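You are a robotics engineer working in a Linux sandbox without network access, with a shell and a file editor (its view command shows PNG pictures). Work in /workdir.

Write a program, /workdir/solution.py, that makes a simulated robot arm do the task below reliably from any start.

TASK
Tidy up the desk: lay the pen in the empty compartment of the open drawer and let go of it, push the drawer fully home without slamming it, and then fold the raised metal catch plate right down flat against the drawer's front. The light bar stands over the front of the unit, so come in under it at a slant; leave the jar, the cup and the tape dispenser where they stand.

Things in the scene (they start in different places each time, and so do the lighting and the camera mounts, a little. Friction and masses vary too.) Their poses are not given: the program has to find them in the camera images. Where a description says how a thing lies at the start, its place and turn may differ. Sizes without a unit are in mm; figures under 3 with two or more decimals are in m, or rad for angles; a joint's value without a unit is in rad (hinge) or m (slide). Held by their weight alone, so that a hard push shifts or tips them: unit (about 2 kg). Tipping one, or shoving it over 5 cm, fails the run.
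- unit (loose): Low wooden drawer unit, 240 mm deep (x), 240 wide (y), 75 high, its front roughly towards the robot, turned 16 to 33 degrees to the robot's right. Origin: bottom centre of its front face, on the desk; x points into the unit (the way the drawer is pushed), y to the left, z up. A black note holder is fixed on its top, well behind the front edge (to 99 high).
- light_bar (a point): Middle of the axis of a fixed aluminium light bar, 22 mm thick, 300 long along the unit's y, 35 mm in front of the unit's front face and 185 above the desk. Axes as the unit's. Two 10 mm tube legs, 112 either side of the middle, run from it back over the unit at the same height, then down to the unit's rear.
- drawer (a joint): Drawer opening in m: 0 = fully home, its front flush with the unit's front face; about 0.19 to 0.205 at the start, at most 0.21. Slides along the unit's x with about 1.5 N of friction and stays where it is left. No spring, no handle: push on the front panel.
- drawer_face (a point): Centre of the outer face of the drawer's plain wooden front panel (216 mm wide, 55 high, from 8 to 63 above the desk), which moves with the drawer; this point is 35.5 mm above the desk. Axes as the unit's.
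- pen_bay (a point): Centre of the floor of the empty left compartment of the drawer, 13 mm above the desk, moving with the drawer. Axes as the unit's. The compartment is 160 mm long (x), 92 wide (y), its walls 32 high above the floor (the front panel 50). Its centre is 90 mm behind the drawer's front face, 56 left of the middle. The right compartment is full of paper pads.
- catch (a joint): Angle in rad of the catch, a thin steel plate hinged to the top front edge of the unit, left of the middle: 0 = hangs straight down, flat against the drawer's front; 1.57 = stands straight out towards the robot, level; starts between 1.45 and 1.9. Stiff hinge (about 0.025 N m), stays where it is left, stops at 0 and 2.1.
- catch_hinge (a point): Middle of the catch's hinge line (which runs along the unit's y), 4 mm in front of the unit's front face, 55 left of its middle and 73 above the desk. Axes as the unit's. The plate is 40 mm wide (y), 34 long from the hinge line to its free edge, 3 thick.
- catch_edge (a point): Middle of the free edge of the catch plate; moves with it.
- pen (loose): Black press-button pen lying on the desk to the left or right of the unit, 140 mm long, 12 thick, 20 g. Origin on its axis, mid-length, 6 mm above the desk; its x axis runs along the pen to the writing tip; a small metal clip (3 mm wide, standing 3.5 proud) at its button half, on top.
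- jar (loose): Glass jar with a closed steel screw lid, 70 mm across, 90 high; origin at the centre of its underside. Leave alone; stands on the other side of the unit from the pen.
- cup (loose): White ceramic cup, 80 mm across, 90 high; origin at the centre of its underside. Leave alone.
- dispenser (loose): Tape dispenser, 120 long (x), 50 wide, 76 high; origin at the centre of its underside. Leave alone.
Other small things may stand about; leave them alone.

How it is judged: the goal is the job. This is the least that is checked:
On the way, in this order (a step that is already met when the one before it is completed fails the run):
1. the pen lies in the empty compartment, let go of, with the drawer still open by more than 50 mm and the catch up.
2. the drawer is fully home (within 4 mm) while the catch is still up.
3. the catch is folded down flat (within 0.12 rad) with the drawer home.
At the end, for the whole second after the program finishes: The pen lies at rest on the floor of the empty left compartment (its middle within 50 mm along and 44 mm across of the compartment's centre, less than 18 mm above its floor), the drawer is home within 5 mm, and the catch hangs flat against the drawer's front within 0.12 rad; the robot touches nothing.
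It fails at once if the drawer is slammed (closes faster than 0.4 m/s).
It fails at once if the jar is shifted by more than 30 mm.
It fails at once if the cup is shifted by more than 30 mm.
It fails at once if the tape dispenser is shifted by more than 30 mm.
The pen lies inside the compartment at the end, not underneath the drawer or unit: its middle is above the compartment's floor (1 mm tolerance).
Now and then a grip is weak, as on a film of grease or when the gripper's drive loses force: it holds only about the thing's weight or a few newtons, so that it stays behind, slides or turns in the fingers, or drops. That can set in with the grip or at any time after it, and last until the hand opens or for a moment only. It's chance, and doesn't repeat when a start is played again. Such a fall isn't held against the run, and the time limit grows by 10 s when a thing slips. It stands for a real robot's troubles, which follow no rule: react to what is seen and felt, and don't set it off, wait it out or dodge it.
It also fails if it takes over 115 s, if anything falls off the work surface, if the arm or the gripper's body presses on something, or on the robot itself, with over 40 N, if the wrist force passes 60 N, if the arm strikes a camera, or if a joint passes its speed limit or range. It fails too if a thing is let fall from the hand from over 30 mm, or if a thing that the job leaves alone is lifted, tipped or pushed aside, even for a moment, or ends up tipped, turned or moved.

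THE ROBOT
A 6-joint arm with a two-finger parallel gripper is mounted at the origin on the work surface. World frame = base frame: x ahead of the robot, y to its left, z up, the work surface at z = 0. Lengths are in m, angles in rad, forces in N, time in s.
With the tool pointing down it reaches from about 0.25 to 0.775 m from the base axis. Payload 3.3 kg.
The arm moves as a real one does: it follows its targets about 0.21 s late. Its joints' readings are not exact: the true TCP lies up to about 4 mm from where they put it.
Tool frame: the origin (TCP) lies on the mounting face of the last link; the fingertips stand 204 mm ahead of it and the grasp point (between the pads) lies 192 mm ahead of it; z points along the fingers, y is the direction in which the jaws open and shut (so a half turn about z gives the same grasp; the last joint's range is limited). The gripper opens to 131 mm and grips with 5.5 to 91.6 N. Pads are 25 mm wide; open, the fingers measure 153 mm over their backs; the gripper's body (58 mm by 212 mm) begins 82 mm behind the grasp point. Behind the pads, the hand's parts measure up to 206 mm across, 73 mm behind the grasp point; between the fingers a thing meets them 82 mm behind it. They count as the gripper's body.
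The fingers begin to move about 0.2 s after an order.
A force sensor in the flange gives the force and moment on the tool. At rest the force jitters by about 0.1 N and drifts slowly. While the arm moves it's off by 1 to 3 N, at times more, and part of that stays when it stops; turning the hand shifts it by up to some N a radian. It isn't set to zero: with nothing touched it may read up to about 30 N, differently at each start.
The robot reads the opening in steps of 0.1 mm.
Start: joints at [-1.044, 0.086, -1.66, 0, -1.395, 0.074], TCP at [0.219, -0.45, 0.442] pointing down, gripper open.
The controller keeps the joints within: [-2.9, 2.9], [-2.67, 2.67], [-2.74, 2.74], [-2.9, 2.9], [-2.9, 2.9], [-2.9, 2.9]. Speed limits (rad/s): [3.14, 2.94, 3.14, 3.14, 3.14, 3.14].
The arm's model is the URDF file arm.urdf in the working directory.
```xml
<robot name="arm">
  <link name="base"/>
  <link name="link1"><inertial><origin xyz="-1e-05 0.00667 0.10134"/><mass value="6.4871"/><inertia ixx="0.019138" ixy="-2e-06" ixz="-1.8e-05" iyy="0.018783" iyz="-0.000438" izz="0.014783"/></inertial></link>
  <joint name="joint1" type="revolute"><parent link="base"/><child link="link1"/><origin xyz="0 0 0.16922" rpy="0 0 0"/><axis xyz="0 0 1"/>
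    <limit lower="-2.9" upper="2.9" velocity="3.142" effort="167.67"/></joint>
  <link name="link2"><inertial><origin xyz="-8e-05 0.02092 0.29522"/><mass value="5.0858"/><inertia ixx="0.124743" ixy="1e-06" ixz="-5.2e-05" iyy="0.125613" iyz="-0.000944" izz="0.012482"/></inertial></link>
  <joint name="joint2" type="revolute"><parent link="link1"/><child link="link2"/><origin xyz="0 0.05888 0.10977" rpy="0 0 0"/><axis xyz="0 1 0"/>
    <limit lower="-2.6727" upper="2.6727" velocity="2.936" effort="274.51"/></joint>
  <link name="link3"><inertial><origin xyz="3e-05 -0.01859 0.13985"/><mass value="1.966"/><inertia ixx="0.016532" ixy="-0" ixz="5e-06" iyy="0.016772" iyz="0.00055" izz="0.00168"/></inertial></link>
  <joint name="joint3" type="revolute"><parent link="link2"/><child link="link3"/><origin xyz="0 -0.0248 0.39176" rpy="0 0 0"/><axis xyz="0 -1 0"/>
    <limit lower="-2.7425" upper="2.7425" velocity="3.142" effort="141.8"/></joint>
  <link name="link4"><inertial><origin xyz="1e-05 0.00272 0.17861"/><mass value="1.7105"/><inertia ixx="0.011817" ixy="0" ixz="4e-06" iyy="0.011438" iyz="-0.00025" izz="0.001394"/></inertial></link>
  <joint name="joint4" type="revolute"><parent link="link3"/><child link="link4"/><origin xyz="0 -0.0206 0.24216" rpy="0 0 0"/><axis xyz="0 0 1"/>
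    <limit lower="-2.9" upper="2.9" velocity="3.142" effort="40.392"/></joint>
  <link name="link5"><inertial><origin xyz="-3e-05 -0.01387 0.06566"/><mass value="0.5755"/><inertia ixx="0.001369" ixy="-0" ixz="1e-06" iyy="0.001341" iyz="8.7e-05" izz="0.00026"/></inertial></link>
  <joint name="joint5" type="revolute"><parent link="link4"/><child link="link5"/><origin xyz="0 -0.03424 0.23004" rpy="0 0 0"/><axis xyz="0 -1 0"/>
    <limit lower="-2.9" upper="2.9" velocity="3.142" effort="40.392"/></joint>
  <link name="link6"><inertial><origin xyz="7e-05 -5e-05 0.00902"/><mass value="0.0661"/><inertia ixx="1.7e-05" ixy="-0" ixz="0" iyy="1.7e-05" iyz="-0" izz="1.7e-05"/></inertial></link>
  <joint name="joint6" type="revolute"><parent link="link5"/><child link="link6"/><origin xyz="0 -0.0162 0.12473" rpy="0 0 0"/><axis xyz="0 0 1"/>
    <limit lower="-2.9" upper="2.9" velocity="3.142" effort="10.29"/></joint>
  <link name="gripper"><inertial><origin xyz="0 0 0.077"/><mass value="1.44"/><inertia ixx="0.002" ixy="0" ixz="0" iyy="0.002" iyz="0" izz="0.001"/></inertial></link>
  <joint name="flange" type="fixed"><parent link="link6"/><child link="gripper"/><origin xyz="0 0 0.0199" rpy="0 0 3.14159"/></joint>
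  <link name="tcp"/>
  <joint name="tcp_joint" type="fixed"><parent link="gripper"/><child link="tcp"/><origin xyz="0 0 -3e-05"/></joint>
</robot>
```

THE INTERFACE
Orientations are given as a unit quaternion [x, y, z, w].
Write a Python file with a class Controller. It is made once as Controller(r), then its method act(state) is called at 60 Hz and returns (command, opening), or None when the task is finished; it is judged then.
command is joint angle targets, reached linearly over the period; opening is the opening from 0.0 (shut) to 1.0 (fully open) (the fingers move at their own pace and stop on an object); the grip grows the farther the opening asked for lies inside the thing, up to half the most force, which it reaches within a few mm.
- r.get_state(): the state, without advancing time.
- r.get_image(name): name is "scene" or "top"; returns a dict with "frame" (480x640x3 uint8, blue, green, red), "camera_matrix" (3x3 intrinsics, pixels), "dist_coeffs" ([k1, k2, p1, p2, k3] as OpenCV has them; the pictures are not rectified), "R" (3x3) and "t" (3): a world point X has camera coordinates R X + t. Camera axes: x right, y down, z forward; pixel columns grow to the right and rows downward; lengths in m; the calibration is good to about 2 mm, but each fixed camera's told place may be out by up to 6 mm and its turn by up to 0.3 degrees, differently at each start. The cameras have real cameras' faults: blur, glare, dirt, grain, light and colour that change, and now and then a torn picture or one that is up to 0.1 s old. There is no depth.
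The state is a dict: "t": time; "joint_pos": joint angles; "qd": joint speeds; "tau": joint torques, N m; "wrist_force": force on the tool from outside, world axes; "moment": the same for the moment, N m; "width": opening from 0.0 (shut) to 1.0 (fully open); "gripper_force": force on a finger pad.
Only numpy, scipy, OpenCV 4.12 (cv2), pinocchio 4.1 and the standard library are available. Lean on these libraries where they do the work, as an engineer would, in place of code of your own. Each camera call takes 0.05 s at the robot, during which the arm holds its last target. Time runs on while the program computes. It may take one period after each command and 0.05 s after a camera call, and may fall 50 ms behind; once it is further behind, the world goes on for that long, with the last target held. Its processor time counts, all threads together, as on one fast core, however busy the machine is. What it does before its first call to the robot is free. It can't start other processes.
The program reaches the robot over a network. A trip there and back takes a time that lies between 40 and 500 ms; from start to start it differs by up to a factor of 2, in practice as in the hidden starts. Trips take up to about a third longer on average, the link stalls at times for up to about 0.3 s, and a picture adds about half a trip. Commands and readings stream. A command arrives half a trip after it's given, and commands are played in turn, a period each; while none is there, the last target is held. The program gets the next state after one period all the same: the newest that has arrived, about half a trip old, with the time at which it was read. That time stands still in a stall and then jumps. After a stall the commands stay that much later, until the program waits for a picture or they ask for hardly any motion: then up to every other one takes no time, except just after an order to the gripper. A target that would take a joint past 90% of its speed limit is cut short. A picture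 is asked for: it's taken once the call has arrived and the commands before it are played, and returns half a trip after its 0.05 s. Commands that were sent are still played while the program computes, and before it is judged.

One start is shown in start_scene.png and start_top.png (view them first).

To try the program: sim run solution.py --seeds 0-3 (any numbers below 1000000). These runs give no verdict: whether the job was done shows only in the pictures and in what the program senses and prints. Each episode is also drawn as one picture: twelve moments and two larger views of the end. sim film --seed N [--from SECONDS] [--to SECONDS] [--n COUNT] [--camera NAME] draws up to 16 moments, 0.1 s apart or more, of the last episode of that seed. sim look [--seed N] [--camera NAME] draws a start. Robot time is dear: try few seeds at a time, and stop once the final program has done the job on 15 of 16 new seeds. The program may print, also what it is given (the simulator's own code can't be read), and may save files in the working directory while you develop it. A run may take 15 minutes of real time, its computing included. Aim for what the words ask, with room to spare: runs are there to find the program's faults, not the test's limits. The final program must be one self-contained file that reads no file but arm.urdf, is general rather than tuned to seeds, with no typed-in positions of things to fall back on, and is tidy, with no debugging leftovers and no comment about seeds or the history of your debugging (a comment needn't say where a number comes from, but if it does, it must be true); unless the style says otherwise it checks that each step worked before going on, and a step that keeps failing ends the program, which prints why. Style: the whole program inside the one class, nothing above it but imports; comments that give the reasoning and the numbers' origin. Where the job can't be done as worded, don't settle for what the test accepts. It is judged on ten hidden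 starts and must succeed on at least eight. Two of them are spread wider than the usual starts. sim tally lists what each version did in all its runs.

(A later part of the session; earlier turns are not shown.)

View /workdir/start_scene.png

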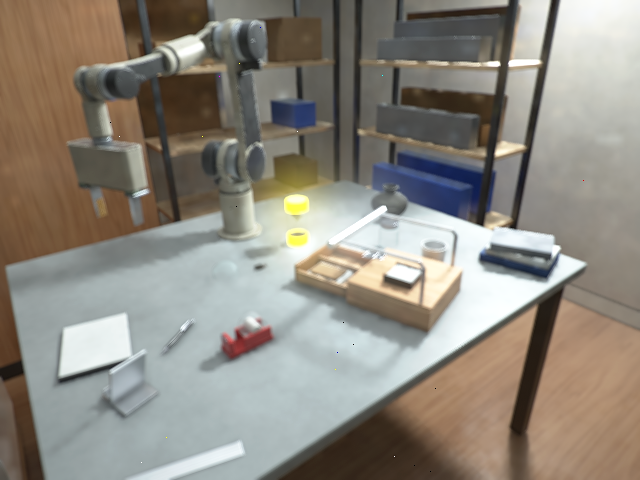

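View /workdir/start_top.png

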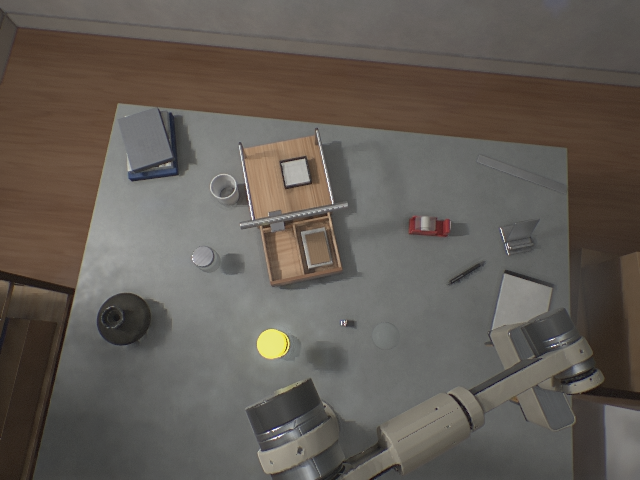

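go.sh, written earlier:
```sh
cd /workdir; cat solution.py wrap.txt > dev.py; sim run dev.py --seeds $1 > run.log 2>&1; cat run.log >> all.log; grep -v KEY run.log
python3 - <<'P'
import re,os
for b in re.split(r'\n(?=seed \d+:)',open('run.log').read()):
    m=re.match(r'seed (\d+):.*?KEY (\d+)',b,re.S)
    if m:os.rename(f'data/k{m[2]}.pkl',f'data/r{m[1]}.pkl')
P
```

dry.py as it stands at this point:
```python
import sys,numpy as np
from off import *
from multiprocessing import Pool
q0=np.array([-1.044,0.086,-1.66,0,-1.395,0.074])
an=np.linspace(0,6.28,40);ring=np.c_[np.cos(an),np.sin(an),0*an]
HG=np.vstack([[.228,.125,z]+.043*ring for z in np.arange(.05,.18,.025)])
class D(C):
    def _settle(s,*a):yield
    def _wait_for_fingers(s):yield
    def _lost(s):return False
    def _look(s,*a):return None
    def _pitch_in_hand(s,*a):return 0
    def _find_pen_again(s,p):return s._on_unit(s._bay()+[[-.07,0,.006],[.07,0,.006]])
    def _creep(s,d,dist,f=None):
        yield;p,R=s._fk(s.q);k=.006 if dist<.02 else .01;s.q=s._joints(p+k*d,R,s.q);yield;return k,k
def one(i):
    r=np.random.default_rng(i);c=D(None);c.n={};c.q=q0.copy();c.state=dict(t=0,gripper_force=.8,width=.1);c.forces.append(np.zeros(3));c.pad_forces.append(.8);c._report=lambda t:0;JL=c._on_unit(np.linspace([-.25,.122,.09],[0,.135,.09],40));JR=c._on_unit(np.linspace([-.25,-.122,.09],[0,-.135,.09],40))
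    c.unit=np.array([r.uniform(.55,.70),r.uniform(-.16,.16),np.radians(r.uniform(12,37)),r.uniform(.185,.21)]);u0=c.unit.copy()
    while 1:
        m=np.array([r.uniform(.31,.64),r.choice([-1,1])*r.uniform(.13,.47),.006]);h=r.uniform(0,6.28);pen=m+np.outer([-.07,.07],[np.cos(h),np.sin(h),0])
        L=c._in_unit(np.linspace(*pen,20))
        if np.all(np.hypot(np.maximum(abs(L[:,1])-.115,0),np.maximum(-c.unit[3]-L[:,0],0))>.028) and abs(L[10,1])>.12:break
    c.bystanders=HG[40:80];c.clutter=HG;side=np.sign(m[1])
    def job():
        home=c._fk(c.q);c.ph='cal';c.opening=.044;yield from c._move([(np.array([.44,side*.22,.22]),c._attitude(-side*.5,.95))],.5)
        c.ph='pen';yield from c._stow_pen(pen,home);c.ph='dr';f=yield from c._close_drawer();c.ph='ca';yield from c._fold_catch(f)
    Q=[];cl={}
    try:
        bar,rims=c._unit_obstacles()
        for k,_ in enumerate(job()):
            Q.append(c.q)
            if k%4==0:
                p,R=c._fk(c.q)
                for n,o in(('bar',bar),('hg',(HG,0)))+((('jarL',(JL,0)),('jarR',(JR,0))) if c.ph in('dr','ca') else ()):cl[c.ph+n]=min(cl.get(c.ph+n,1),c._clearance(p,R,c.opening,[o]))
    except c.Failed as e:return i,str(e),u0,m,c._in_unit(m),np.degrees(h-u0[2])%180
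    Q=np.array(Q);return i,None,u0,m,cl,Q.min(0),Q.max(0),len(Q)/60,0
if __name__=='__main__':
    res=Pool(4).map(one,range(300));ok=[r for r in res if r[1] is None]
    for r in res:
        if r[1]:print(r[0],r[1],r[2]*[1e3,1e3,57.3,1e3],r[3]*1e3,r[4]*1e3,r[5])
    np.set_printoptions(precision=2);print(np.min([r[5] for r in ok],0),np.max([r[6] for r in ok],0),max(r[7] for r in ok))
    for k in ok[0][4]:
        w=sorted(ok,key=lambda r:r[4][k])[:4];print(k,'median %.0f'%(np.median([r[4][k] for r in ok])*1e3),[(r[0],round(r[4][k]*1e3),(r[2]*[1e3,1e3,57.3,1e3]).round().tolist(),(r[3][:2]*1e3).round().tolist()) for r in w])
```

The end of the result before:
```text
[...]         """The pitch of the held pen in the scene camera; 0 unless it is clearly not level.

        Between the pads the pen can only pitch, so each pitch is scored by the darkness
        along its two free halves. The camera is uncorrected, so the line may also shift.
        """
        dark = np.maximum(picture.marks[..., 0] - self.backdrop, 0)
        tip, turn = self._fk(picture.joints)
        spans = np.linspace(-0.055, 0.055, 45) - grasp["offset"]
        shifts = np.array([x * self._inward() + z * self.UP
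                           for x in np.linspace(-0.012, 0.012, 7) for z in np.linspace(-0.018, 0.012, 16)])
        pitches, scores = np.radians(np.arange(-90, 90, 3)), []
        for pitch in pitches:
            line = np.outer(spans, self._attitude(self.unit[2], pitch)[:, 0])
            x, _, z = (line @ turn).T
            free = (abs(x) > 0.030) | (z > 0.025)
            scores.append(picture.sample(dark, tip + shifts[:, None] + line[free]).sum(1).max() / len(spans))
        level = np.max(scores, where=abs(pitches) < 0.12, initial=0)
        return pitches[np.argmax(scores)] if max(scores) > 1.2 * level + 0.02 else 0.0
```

```bash
cd /workdir && python3 - <<'E'
s=open('dry.py').read()
j=";JL=c._on_unit(np.linspace([-.25,.122,.09],[0,.135,.09],40));JR=c._on_unit(np.linspace([-.25,-.122,.09],[0,-.135,.09],40))"
s=s.replace(j,"").replace(";u0=c.unit.copy()",";u0=c.unit.copy()"+j)
open('dry.py','w').write(s)
E
time OMP_NUM_THREADS=1 python3 dry.py | cut -c1-230; cat go.sh; sim tally
```

```text
cd /workdir; cat solution.py wrap.txt > dev.py; sim run dev.py --seeds $1 > run.log 2>&1; cat run.log >> all.log; grep -v KEY run.log
python3 - <<'P'
import re,os
for b in re.split(r'\n(?=seed \d+:)',open('run.log').read()):
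    m=re.match(r'seed (\d+):.*?KEY (\d+)',b,re.S)
    if m:os.rename(f'data/k{m[2]}.pkl',f'data/r{m[1]}.pkl')
P
versions 1-5: 34 runs
version 6, dev.py: 8 runs, on seeds 24-31; peak wrist force 15 N, highest fall 0 mm, largest shift of a thing to be left alone 0 mm
version 7, dev.py: 4 runs, on seeds 11,15,24-25; peak wrist force 19 N, highest fall 0 mm, largest shift of a thing to be left alone 0 mm
version 8, dev_40.py: 1 runs, on seeds 40; peak wrist force 17 N, highest fall 186 mm, largest shift of a thing to be left alone 0 mm
version 9, dev_41.py: 1 runs, on seeds 41; peak wrist force 14 N, highest fall 110 mm, largest shift of a thing to be left alone 0 mm
version 10, dev_42.py: 1 runs, on seeds 42; peak wrist force 11 N, highest fall 0 mm, largest shift of a thing to be left alone 0 mm
version 11, dev_44.py: 1 runs, on seeds 44; peak wrist force 14 N, highest fall 130 mm, largest shift of a thing to be left alone 0 mm
version 12, dev_0.py: 1 runs, on seeds 0; peak wrist force 11 N, highest fall 130 mm, largest shift of a thing to be left alone 0 mm
version 13, dev_6.py: 1 runs, on seeds 6; peak wrist force 16 N, highest fall 105 mm, largest shift of a thing to be left alone 0 mm
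version 14, dev_43.py: 1 runs, on seeds 43; peak wrist force 59 N, highest fall 27 mm, largest shift of a thing to be left alone 0 mm
version 15, dev_45.py: 1 runs, on seeds 45; peak wrist force 14 N, highest fall 29 mm, largest shift of a thing to be left alone 0 mm
version 16, dev_46.py: 1 runs, on seeds 46; peak wrist force 15 N, highest fall 30 mm, largest shift of a thing to be left alone 0 mm
version 17, dev_43.py: 1 runs, on seeds 43; peak wrist force 17 N, highest fall 0 mm, largest shift of a thing to be left alone 0 mm
The program as it stands hasn't run.
multiprocessing.pool.RemoteTraceback: 
"""
Traceback (most recent call last):
  File "/workdir/dry.py", line 30, in one
    for k,_ in enumerate(job()):
               ~~~~~~~~~^^^^^^^
  File "/workdir/dry.py", line 26, in job
    c.ph='pen';yield from c._stow_pen(pen,home);c.ph='dr';f=yield from c._close_drawer();c.ph='ca';yield from c._fold_catch(f)
               ^^^^^^^^^^^^^^^^^^^^^^^^^^^^^^^^
  File "/workdir/solution.py", line 176, in _stow_pen
    if not ((yield from self._pick(pen, grasp)) and (yield from self._lay(pen, grasp))):
                                                     ^^^^^^^^^^^^^^^^^^^^^^^^^^^^^^^^
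  File "/workdir/solution.py", line 230, in _lay
    yield from self._creep(-self.UP, self.last_gap - 0.0005, np.inf, 3.0)
               ~~~~~~~~~~~^^^^^^^^^^^^^^^^^^^^^^^^^^^^^^^^^^^^^^^^^^^^^^^
TypeError: D._creep() takes from 3 to 4 positional arguments but 5 were given
"""

The above exception was the direct cause of the following exception:

Traceback (most recent call last):
  File "/workdir/dry.py", line 38, in <module>
    res=Pool(4).map(one,range(300));ok=[r for r in res if r[1] is None]
TypeError: D._creep() takes from 3 to 4 positional arguments but 5 were given

real	0m1.145s
user	0m2.125s
sys	0m0.152s
```

```bash
cd /workdir && sed -i 's/def _creep(s,d,dist,f=None)/def _creep(s,d,dist,f=None,w=0)/' dry.py && time OMP_NUM_THREADS=1 python3 dry.py | cut -c1-230
```

```text
192 there is no room to grip the pen where it lies [648.9  33.8  12.2 187.4] [628.  220.9   6. ] [ 19.2 187.2   6. ] 37.203583264406575
[-1.08 -0.61 -2.51 -1.03 -1.83 -2.6 ] [ 1.21  1.   -0.56  1.7  -0.29  2.69] 26.766666666666666
calbar median 152 [(188, 25, [564.0, 70.0, 33.0, 200.0], [549.0, 362.0]), (230, 27, [551.0, 5.0, 35.0, 210.0], [442.0, 466.0]), (94, 40, [586.0, 92.0, 30.0, 186.0], [419.0, 322.0]), (102, 40, [574.0, 28.0, 33.0, 192.0], [536.0, 43
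calhg median 90 [(0, 90, [646.0, -74.0, 13.0, 185.0], [578.0, 336.0]), (1, 90, [627.0, 144.0, 16.0, 209.0], [413.0, 411.0]), (2, 90, [589.0, -64.0, 32.0, 187.0], [508.0, 194.0]), (3, 90, [563.0, -84.0, 32.0, 200.0], [540.0, 131.0]
penbar median 29 [(235, 7, [625.0, -138.0, 14.0, 188.0], [605.0, -414.0]), (3, 8, [563.0, -84.0, 32.0, 200.0], [540.0, 131.0]), (231, 15, [632.0, 119.0, 16.0, 195.0], [492.0, 344.0]), (21, 16, [667.0, 34.0, 30.0, 187.0], [518.0, 2
penhg median 91 [(92, -16, [640.0, -136.0, 21.0, 193.0], [323.0, 142.0]), (204, -1, [630.0, 100.0, 27.0, 191.0], [313.0, 150.0]), (44, 1, [568.0, -77.0, 22.0, 209.0], [364.0, 185.0]), (147, 5, [698.0, 90.0, 28.0, 199.0], [351.0, 1
drbar median 32 [(125, 32, [678.0, -2.0, 22.0, 189.0], [343.0, -397.0]), (213, 32, [648.0, 66.0, 22.0, 195.0], [441.0, -418.0]), (28, 32, [678.0, 123.0, 31.0, 186.0], [327.0, 428.0]), (210, 32, [658.0, 59.0, 22.0, 200.0], [315.0, 
drhg median 132 [(126, 6, [551.0, 141.0, 14.0, 209.0], [351.0, -408.0]), (242, 29, [563.0, 119.0, 22.0, 188.0], [542.0, -255.0]), (150, 36, [551.0, 138.0, 32.0, 193.0], [536.0, -410.0]), (155, 37, [597.0, 106.0, 21.0, 201.0], [567
drjarL median 23 [(245, 23, [611.0, -10.0, 15.0, 188.0], [470.0, 420.0]), (65, 23, [557.0, 6.0, 21.0, 191.0], [621.0, -225.0]), (112, 23, [567.0, 110.0, 32.0, 185.0], [335.0, -411.0]), (185, 23, [583.0, 12.0, 21.0, 195.0], [358.0,
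drjarR median 23 [(126, -5, [551.0, 141.0, 14.0, 209.0], [351.0, -408.0]), (141, -4, [660.0, 159.0, 12.0, 190.0], [486.0, 394.0]), (279, -4, [558.0, 113.0, 15.0, 189.0], [372.0, -275.0]), (242, -3, [563.0, 119.0, 22.0, 188.0], [54
cabar median 20 [(198, 18, [670.0, 103.0, 14.0, 199.0], [569.0, 286.0]), (34, 18, [551.0, 119.0, 18.0, 201.0], [470.0, -429.0]), (59, 18, [638.0, 104.0, 15.0, 194.0], [371.0, -132.0]), (231, 18, [632.0, 119.0, 16.0, 195.0], [492.0
cahg median 151 [(150, 18, [551.0, 138.0, 32.0, 193.0], [536.0, -410.0]), (34, 20, [551.0, 119.0, 18.0, 201.0], [470.0, -429.0]), (53, 23, [552.0, 70.0, 20.0, 208.0], [345.0, -409.0]), (242, 27, [563.0, 119.0, 22.0, 188.0], [542.0
cajarL median 7 [(179, 7, [688.0, 141.0, 36.0, 188.0], [552.0, -239.0]), (77, 7, [668.0, 16.0, 18.0, 193.0], [415.0, -402.0]), (161, 7, [620.0, 71.0, 18.0, 192.0], [504.0, -399.0]), (138, 7, [636.0, 91.0, 26.0, 208.0], [595.0, -35
cajarR median 25 [(141, 5, [660.0, 159.0, 12.0, 190.0], [486.0, 394.0]), (105, 7, [646.0, 157.0, 14.0, 198.0], [441.0, -430.0]), (229, 7, [682.0, 133.0, 12.0, 193.0], [515.0, 366.0]), (126, 8, [551.0, 141.0, 14.0, 209.0], [351.0, 

real	0m14.997s
user	0m54.874s
sys	0m0.143s
```

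```bash
cd /workdir && md5sum solution.py && sim run solution.py --seeds 100-103 2>&1 | tee f1.log
```

```text
103ca3549042d0d155f47d5f56cc0dbe  solution.py
seed 100: ran (50.59 s, 3.02 s of it while the program computed)
  peaks (forces smoothed over 0.04 s; joint_speed as a share of its limit): {'wrist_N': 12.15, 'joint_speed': 0.51}
  printed:
     27.2 s  pen seen in its compartment, -1 mm along and +2 mm across
     40.0 s  drawer home: end stop felt +0.7 mm from where it was seen
     49.1 s  catch flat: felt 3.8 mm proud of the drawer
seed 101: ran (53.42 s, 2.52 s of it while the program computed)
  peaks (forces smoothed over 0.04 s; joint_speed as a share of its limit): {'wrist_N': 11.45, 'joint_speed': 0.51}
  printed:
     29.1 s  pen seen in its compartment, +1 mm along and -1 mm across
     42.6 s  drawer home: end stop felt +1.8 mm from where it was seen
     51.9 s  catch flat: felt 4.3 mm proud of the drawer
seed 102: ran (49.22 s, 2.67 s of it while the program computed)
  peaks (forces smoothed over 0.04 s; joint_speed as a share of its limit): {'wrist_N': 13.87, 'joint_speed': 0.51}
  printed:
     27.0 s  pen seen in its compartment, +2 mm along and +3 mm across
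     38.8 s  drawer home: end stop felt +1.6 mm from where it was seen
     47.7 s  catch flat: felt 3.8 mm proud of the drawer
seed 103: ran (52.59 s, 2.19 s of it while the program computed)
  peaks (forces smoothed over 0.04 s; joint_speed as a share of its limit): {'wrist_N': 15.53, 'joint_speed': 0.51}
  printed:
     29.1 s  pen seen in its compartment, +5 mm along and -5 mm across
     42.0 s  drawer home: end stop felt +1.4 mm from where it was seen
     51.1 s  catch flat: felt 4.4 mm proud of the drawer
seed 100 drawn, picture: /workdir/pics/film_60_100.png
seed 101 drawn, picture: /workdir/pics/film_60_101.png
seed 102 drawn, picture: /workdir/pics/film_60_102.png
seed 103 drawn, picture: /workdir/pics/film_60_103.png
4 run
```

View /workdir/pics/film_60_100.png

View /workdir/pics/film_60_103.png

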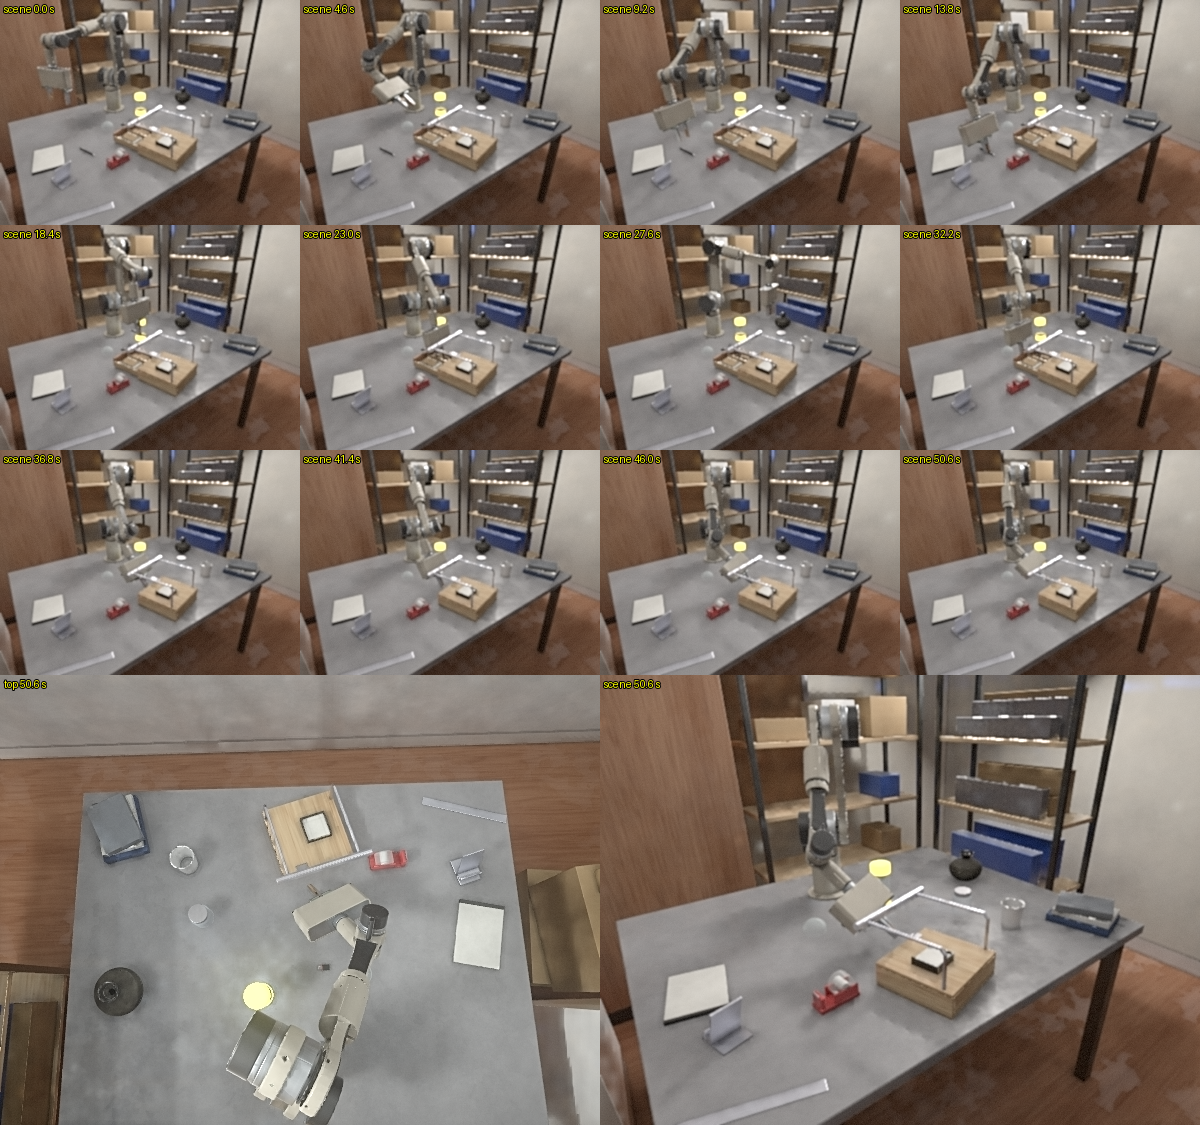

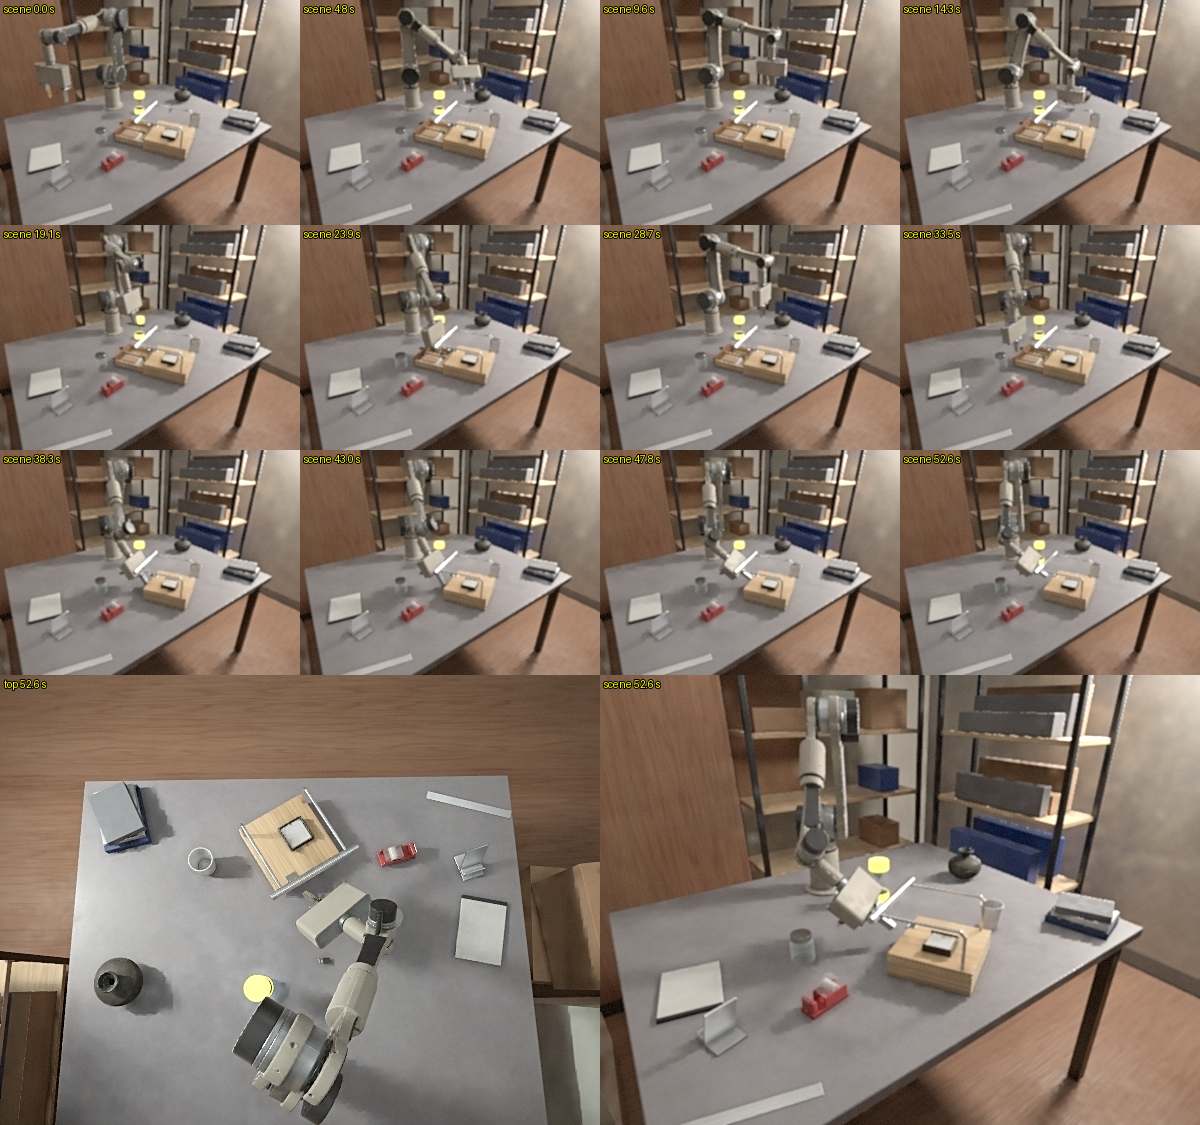

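```bash
cd /workdir && sim run solution.py --seeds 104-109 2>&1 | tee f2.log
```

```text
seed 104: ran (51.81 s, 2.42 s of it while the program computed)
  peaks (forces smoothed over 0.04 s; joint_speed as a share of its limit): {'wrist_N': 9.13, 'joint_speed': 0.51}
  printed:
     28.4 s  pen seen in its compartment, +7 mm along and -2 mm across
     41.0 s  drawer home: end stop felt -0.2 mm from where it was seen
     50.3 s  catch flat: felt 3.8 mm proud of the drawer
seed 105: ran (51.15 s, 2.58 s of it while the program computed)
  peaks (forces smoothed over 0.04 s; joint_speed as a share of its limit): {'wrist_N': 15.92, 'joint_speed': 0.51}
  printed:
     27.5 s  pen seen in its compartment, +3 mm along and -4 mm across
     40.2 s  drawer home: end stop felt +2.4 mm from where it was seen
     49.6 s  catch flat: felt 4.1 mm proud of the drawer
seed 106: ran (57.1 s, 2.73 s of it while the program computed)
  peaks (forces smoothed over 0.04 s; joint_speed as a share of its limit): {'wrist_N': 16.82, 'joint_speed': 0.51}
  printed:
     31.3 s  pen seen in its compartment, +2 mm along and -0 mm across
     45.8 s  drawer home: end stop felt +1.4 mm from where it was seen
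     55.5 s  catch flat: felt 4.5 mm proud of the drawer
seed 107: ran (50.45 s, 2.23 s of it while the program computed)
  peaks (forces smoothed over 0.04 s; joint_speed as a share of its limit): {'wrist_N': 14.69, 'joint_speed': 0.51}
  printed:
     27.8 s  pen seen in its compartment, +4 mm along and -2 mm across
     40.0 s  drawer home: end stop felt -0.4 mm from where it was seen
     48.9 s  catch flat: felt 4.5 mm proud of the drawer
seed 108: ran (53.08 s, 2.46 s of it while the program computed)
  peaks (forces smoothed over 0.04 s; joint_speed as a share of its limit): {'wrist_N': 12.28, 'joint_speed': 0.51}
  printed:
     29.0 s  pen seen in its compartment, +5 mm along and -2 mm across
     42.2 s  drawer home: end stop felt +1.1 mm from where it was seen
     51.5 s  catch flat: felt 4.2 mm proud of the drawer
seed 109: ran (52.06 s, 2.42 s of it while the program computed)
  peaks (forces smoothed over 0.04 s; joint_speed as a share of its limit): {'wrist_N': 11.1, 'joint_speed': 0.51}
  printed:
     29.1 s  pen seen in its compartment, +5 mm along and +2 mm across
     41.3 s  drawer home: end stop felt +1.1 mm from where it was seen
     50.5 s  catch flat: felt 3.9 mm proud of the drawer
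seed 104 drawn, picture: /workdir/pics/film_66_104.png
seed 105 drawn, picture: /workdir/pics/film_66_105.png
seed 106 drawn, picture: /workdir/pics/film_66_106.png
seed 107 drawn, picture: /workdir/pics/film_66_107.png
seed 108 drawn, picture: /workdir/pics/film_66_108.png
seed 109 drawn, picture: /workdir/pics/film_66_109.png
6 run
```

```bash
cd /workdir && sim run solution.py --seeds 110-115 2>&1 | tee f3.log; sim tally | tail -3
```

```text
seed 110: ran (55.44 s, 2.76 s of it while the program computed)
  peaks (forces smoothed over 0.04 s; joint_speed as a share of its limit): {'wrist_N': 10.69, 'joint_speed': 0.51}
  printed:
     30.1 s  pen seen in its compartment, +2 mm along and +1 mm across
     44.2 s  drawer home: end stop felt +1.8 mm from where it was seen
     53.8 s  catch flat: felt 4.3 mm proud of the drawer
seed 111: ran (50.78 s, 2.2 s of it while the program computed)
  peaks (forces smoothed over 0.04 s; joint_speed as a share of its limit): {'wrist_N': 14.48, 'joint_speed': 0.51}
  printed:
     28.2 s  pen seen in its compartment, +2 mm along and +1 mm across
     40.6 s  drawer home: end stop felt +2.1 mm from where it was seen
     49.3 s  catch flat: felt 4.4 mm proud of the drawer
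seed 112: ran (51.53 s, 2.44 s of it while the program computed)
  peaks (forces smoothed over 0.04 s; joint_speed as a share of its limit): {'wrist_N': 13.14, 'joint_speed': 0.51}
  printed:
     28.9 s  pen seen in its compartment, +3 mm along and -4 mm across
     40.9 s  drawer home: end stop felt -1.3 mm from where it was seen
     50.0 s  catch flat: felt 4.1 mm proud of the drawer
seed 113: ran (54.88 s, 2.39 s of it while the program computed)
  peaks (forces smoothed over 0.04 s; joint_speed as a share of its limit): {'wrist_N': 10.65, 'joint_speed': 0.51}
  printed:
     30.4 s  pen seen in its compartment, +1 mm along and -1 mm across
     44.0 s  drawer home: end stop felt +2.5 mm from where it was seen
     53.3 s  catch flat: felt 4.0 mm proud of the drawer
seed 114: ran (49.07 s, 2.75 s of it while the program computed)
  peaks (forces smoothed over 0.04 s; joint_speed as a share of its limit): {'wrist_N': 19.66, 'joint_speed': 0.51}
  printed:
     27.0 s  pen seen in its compartment, +4 mm along and +2 mm across
     39.0 s  drawer home: end stop felt -0.8 mm from where it was seen
     47.6 s  catch flat: felt 4.8 mm proud of the drawer
seed 115: ran (55.63 s, 2.09 s of it while the program computed)
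  peaks (forces smoothed over 0.04 s; joint_speed as a share of its limit): {'wrist_N': 13.15, 'joint_speed': 0.51}
  printed:
     31.0 s  pen seen in its compartment, +2 mm along and -5 mm across
     44.2 s  drawer home: end stop felt -0.8 mm from where it was seen
     54.0 s  catch flat: felt 4.0 mm proud of the drawer
seed 110 drawn, picture: /workdir/pics/film_72_110.png
seed 111 drawn, picture: /workdir/pics/film_72_111.png
seed 112 drawn, picture: /workdir/pics/film_72_112.png
seed 113 drawn, picture: /workdir/pics/film_72_113.png
seed 114 drawn, picture: /workdir/pics/film_72_114.png
seed 115 drawn, picture: /workdir/pics/film_72_115.png
6 run
version 16, dev_46.py: 1 runs, on seeds 46; peak wrist force 15 N, highest fall 30 mm, largest shift of a thing to be left alone 0 mm
version 17, dev_43.py: 1 runs, on seeds 43; peak wrist force 17 N, highest fall 0 mm, largest shift of a thing to be left alone 0 mm
version 18, solution.py as it stands: 16 runs, on seeds 100-115; peak wrist force 20 N, highest fall 0 mm, largest shift of a thing to be left alone 0 mm
```

```bash
cd /workdir && python3 - <<'E'
import cv2,glob,numpy as np
T=[]
for s in range(100,116):
    im=cv2.imread(glob.glob(f'pics/film_*_{s}.png')[0])
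    t=cv2.resize(im[675+85:675+345,130:470],None,fx=1.25,fy=1.25,interpolation=cv2.INTER_CUBIC)
    cv2.putText(t,str(s),(5,20),0,.7,(0,255,255),2);T.append(t)
cv2.imwrite('pics/ends.png',np.vstack([np.hstack(T[i:i+4]) for i in range(0,16,4)]))
E
sim film --seed 114 --from 10 --to 26 --n 16 --camera scene
```

View /workdir/pics/ends.png

```text
picture: /workdir/pics/part_2_114.png
```

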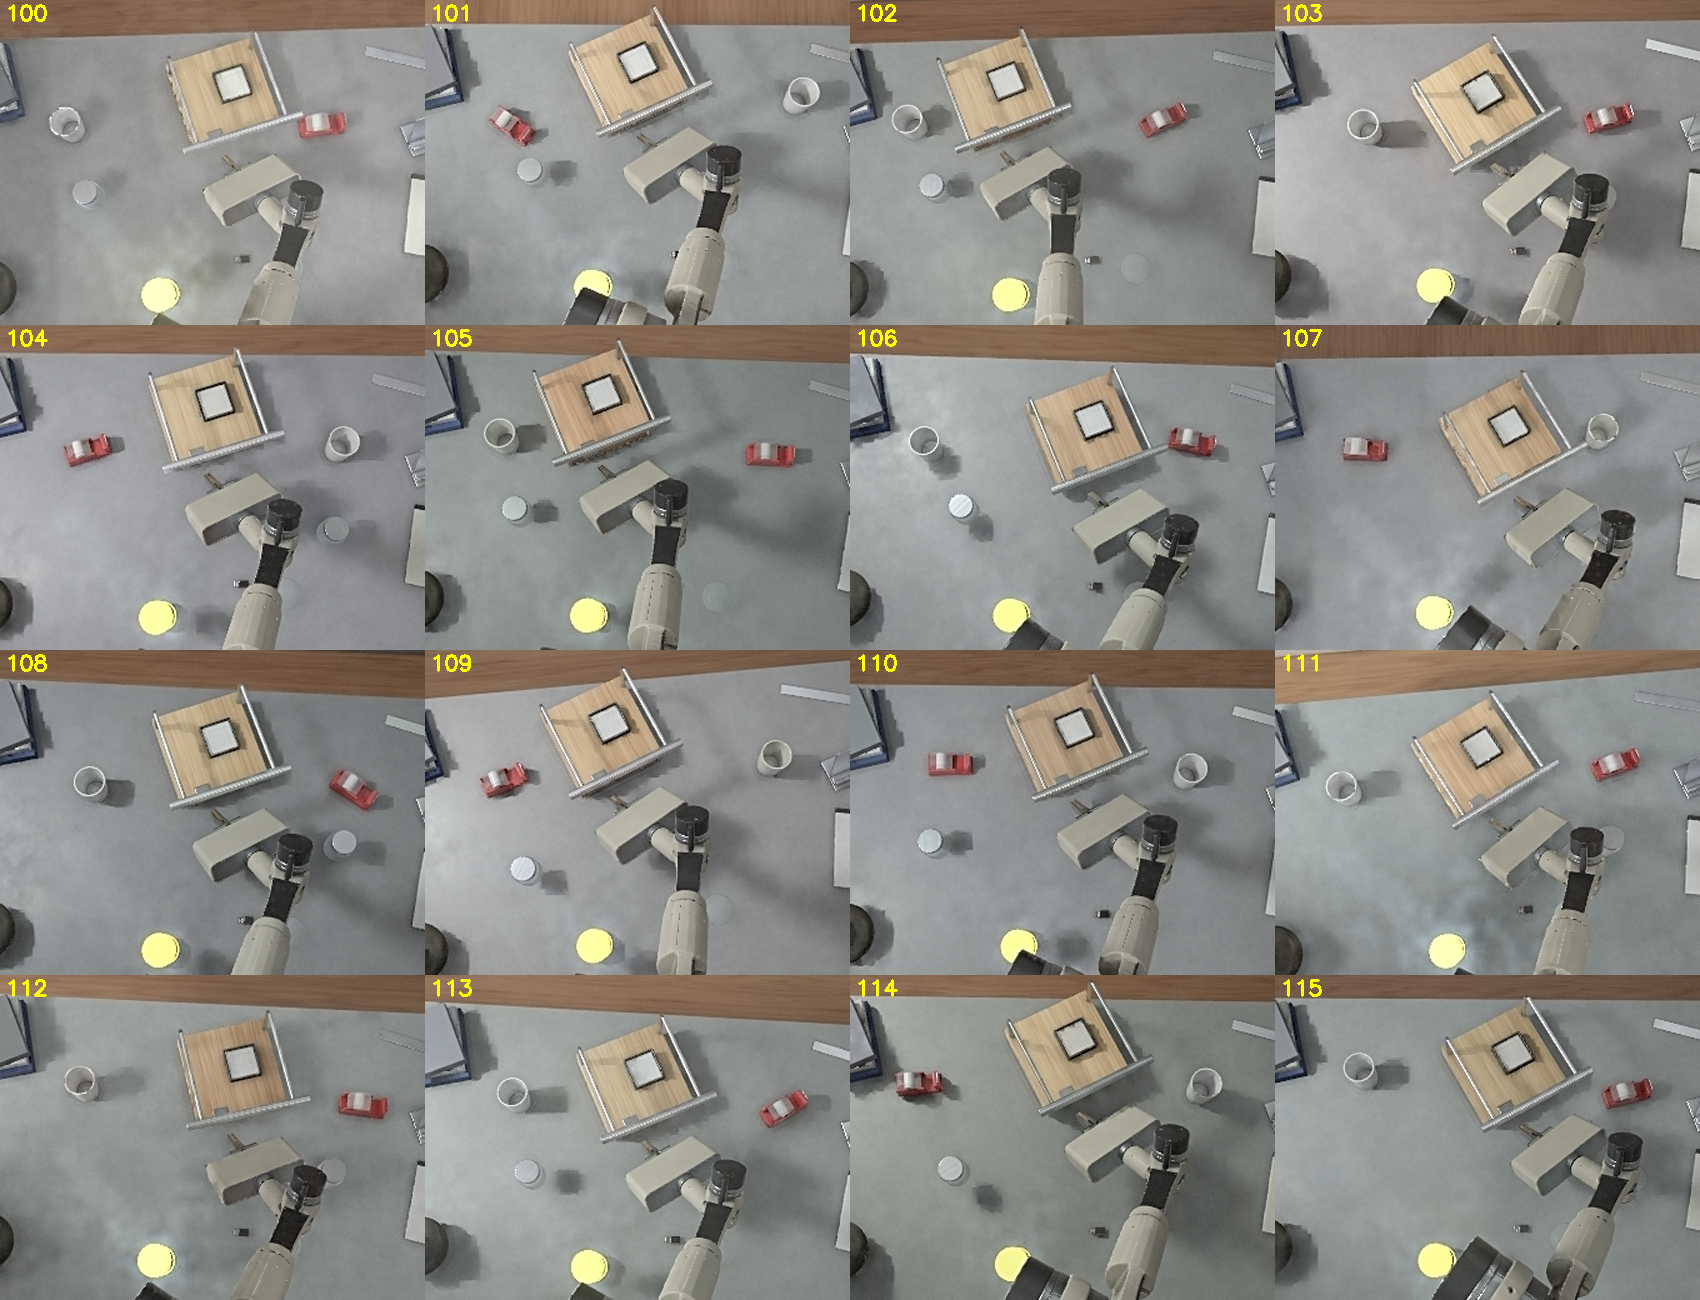

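View /workdir/pics/part_2_114.png

```bash
cd /workdir && mkdir -p scratch && for f in *.py *.log *.sh *.txt o1 o2 o3 data; do [ "$f" = solution.py ] || mv "$f" scratch/; done; ls; md5sum solution.py; grep -niE "seed|debug|open\(|imwrite|pickle" solution.py; sim tally | tail -1
```

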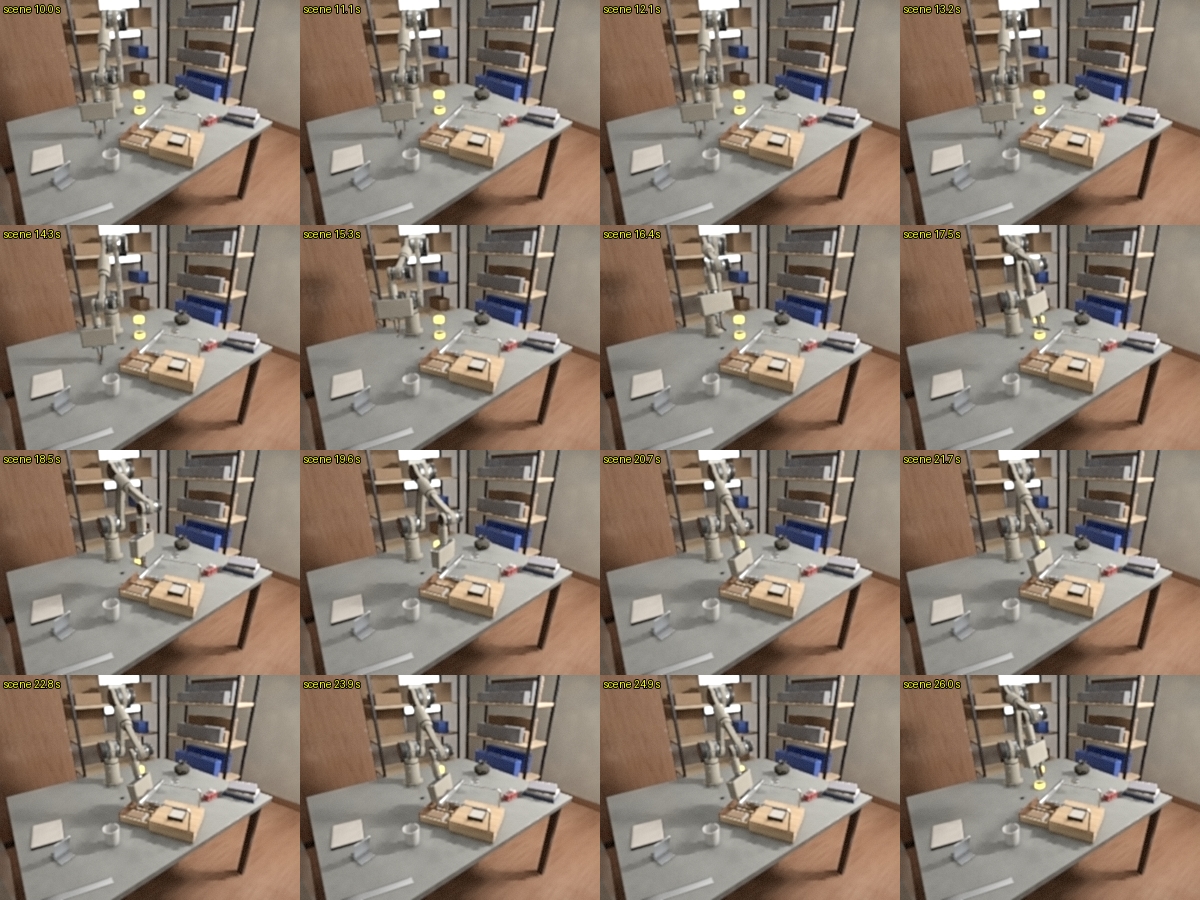

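```text
arm.urdf
pics
scratch
solution.py
start_scene.png
start_top.png
103ca3549042d0d155f47d5f56cc0dbe  solution.py
version 18, solution.py as it stands: 16 runs, on seeds 100-115; peak wrist force 20 N, highest fall 0 mm, largest shift of a thing to be left alone 0 mm
```

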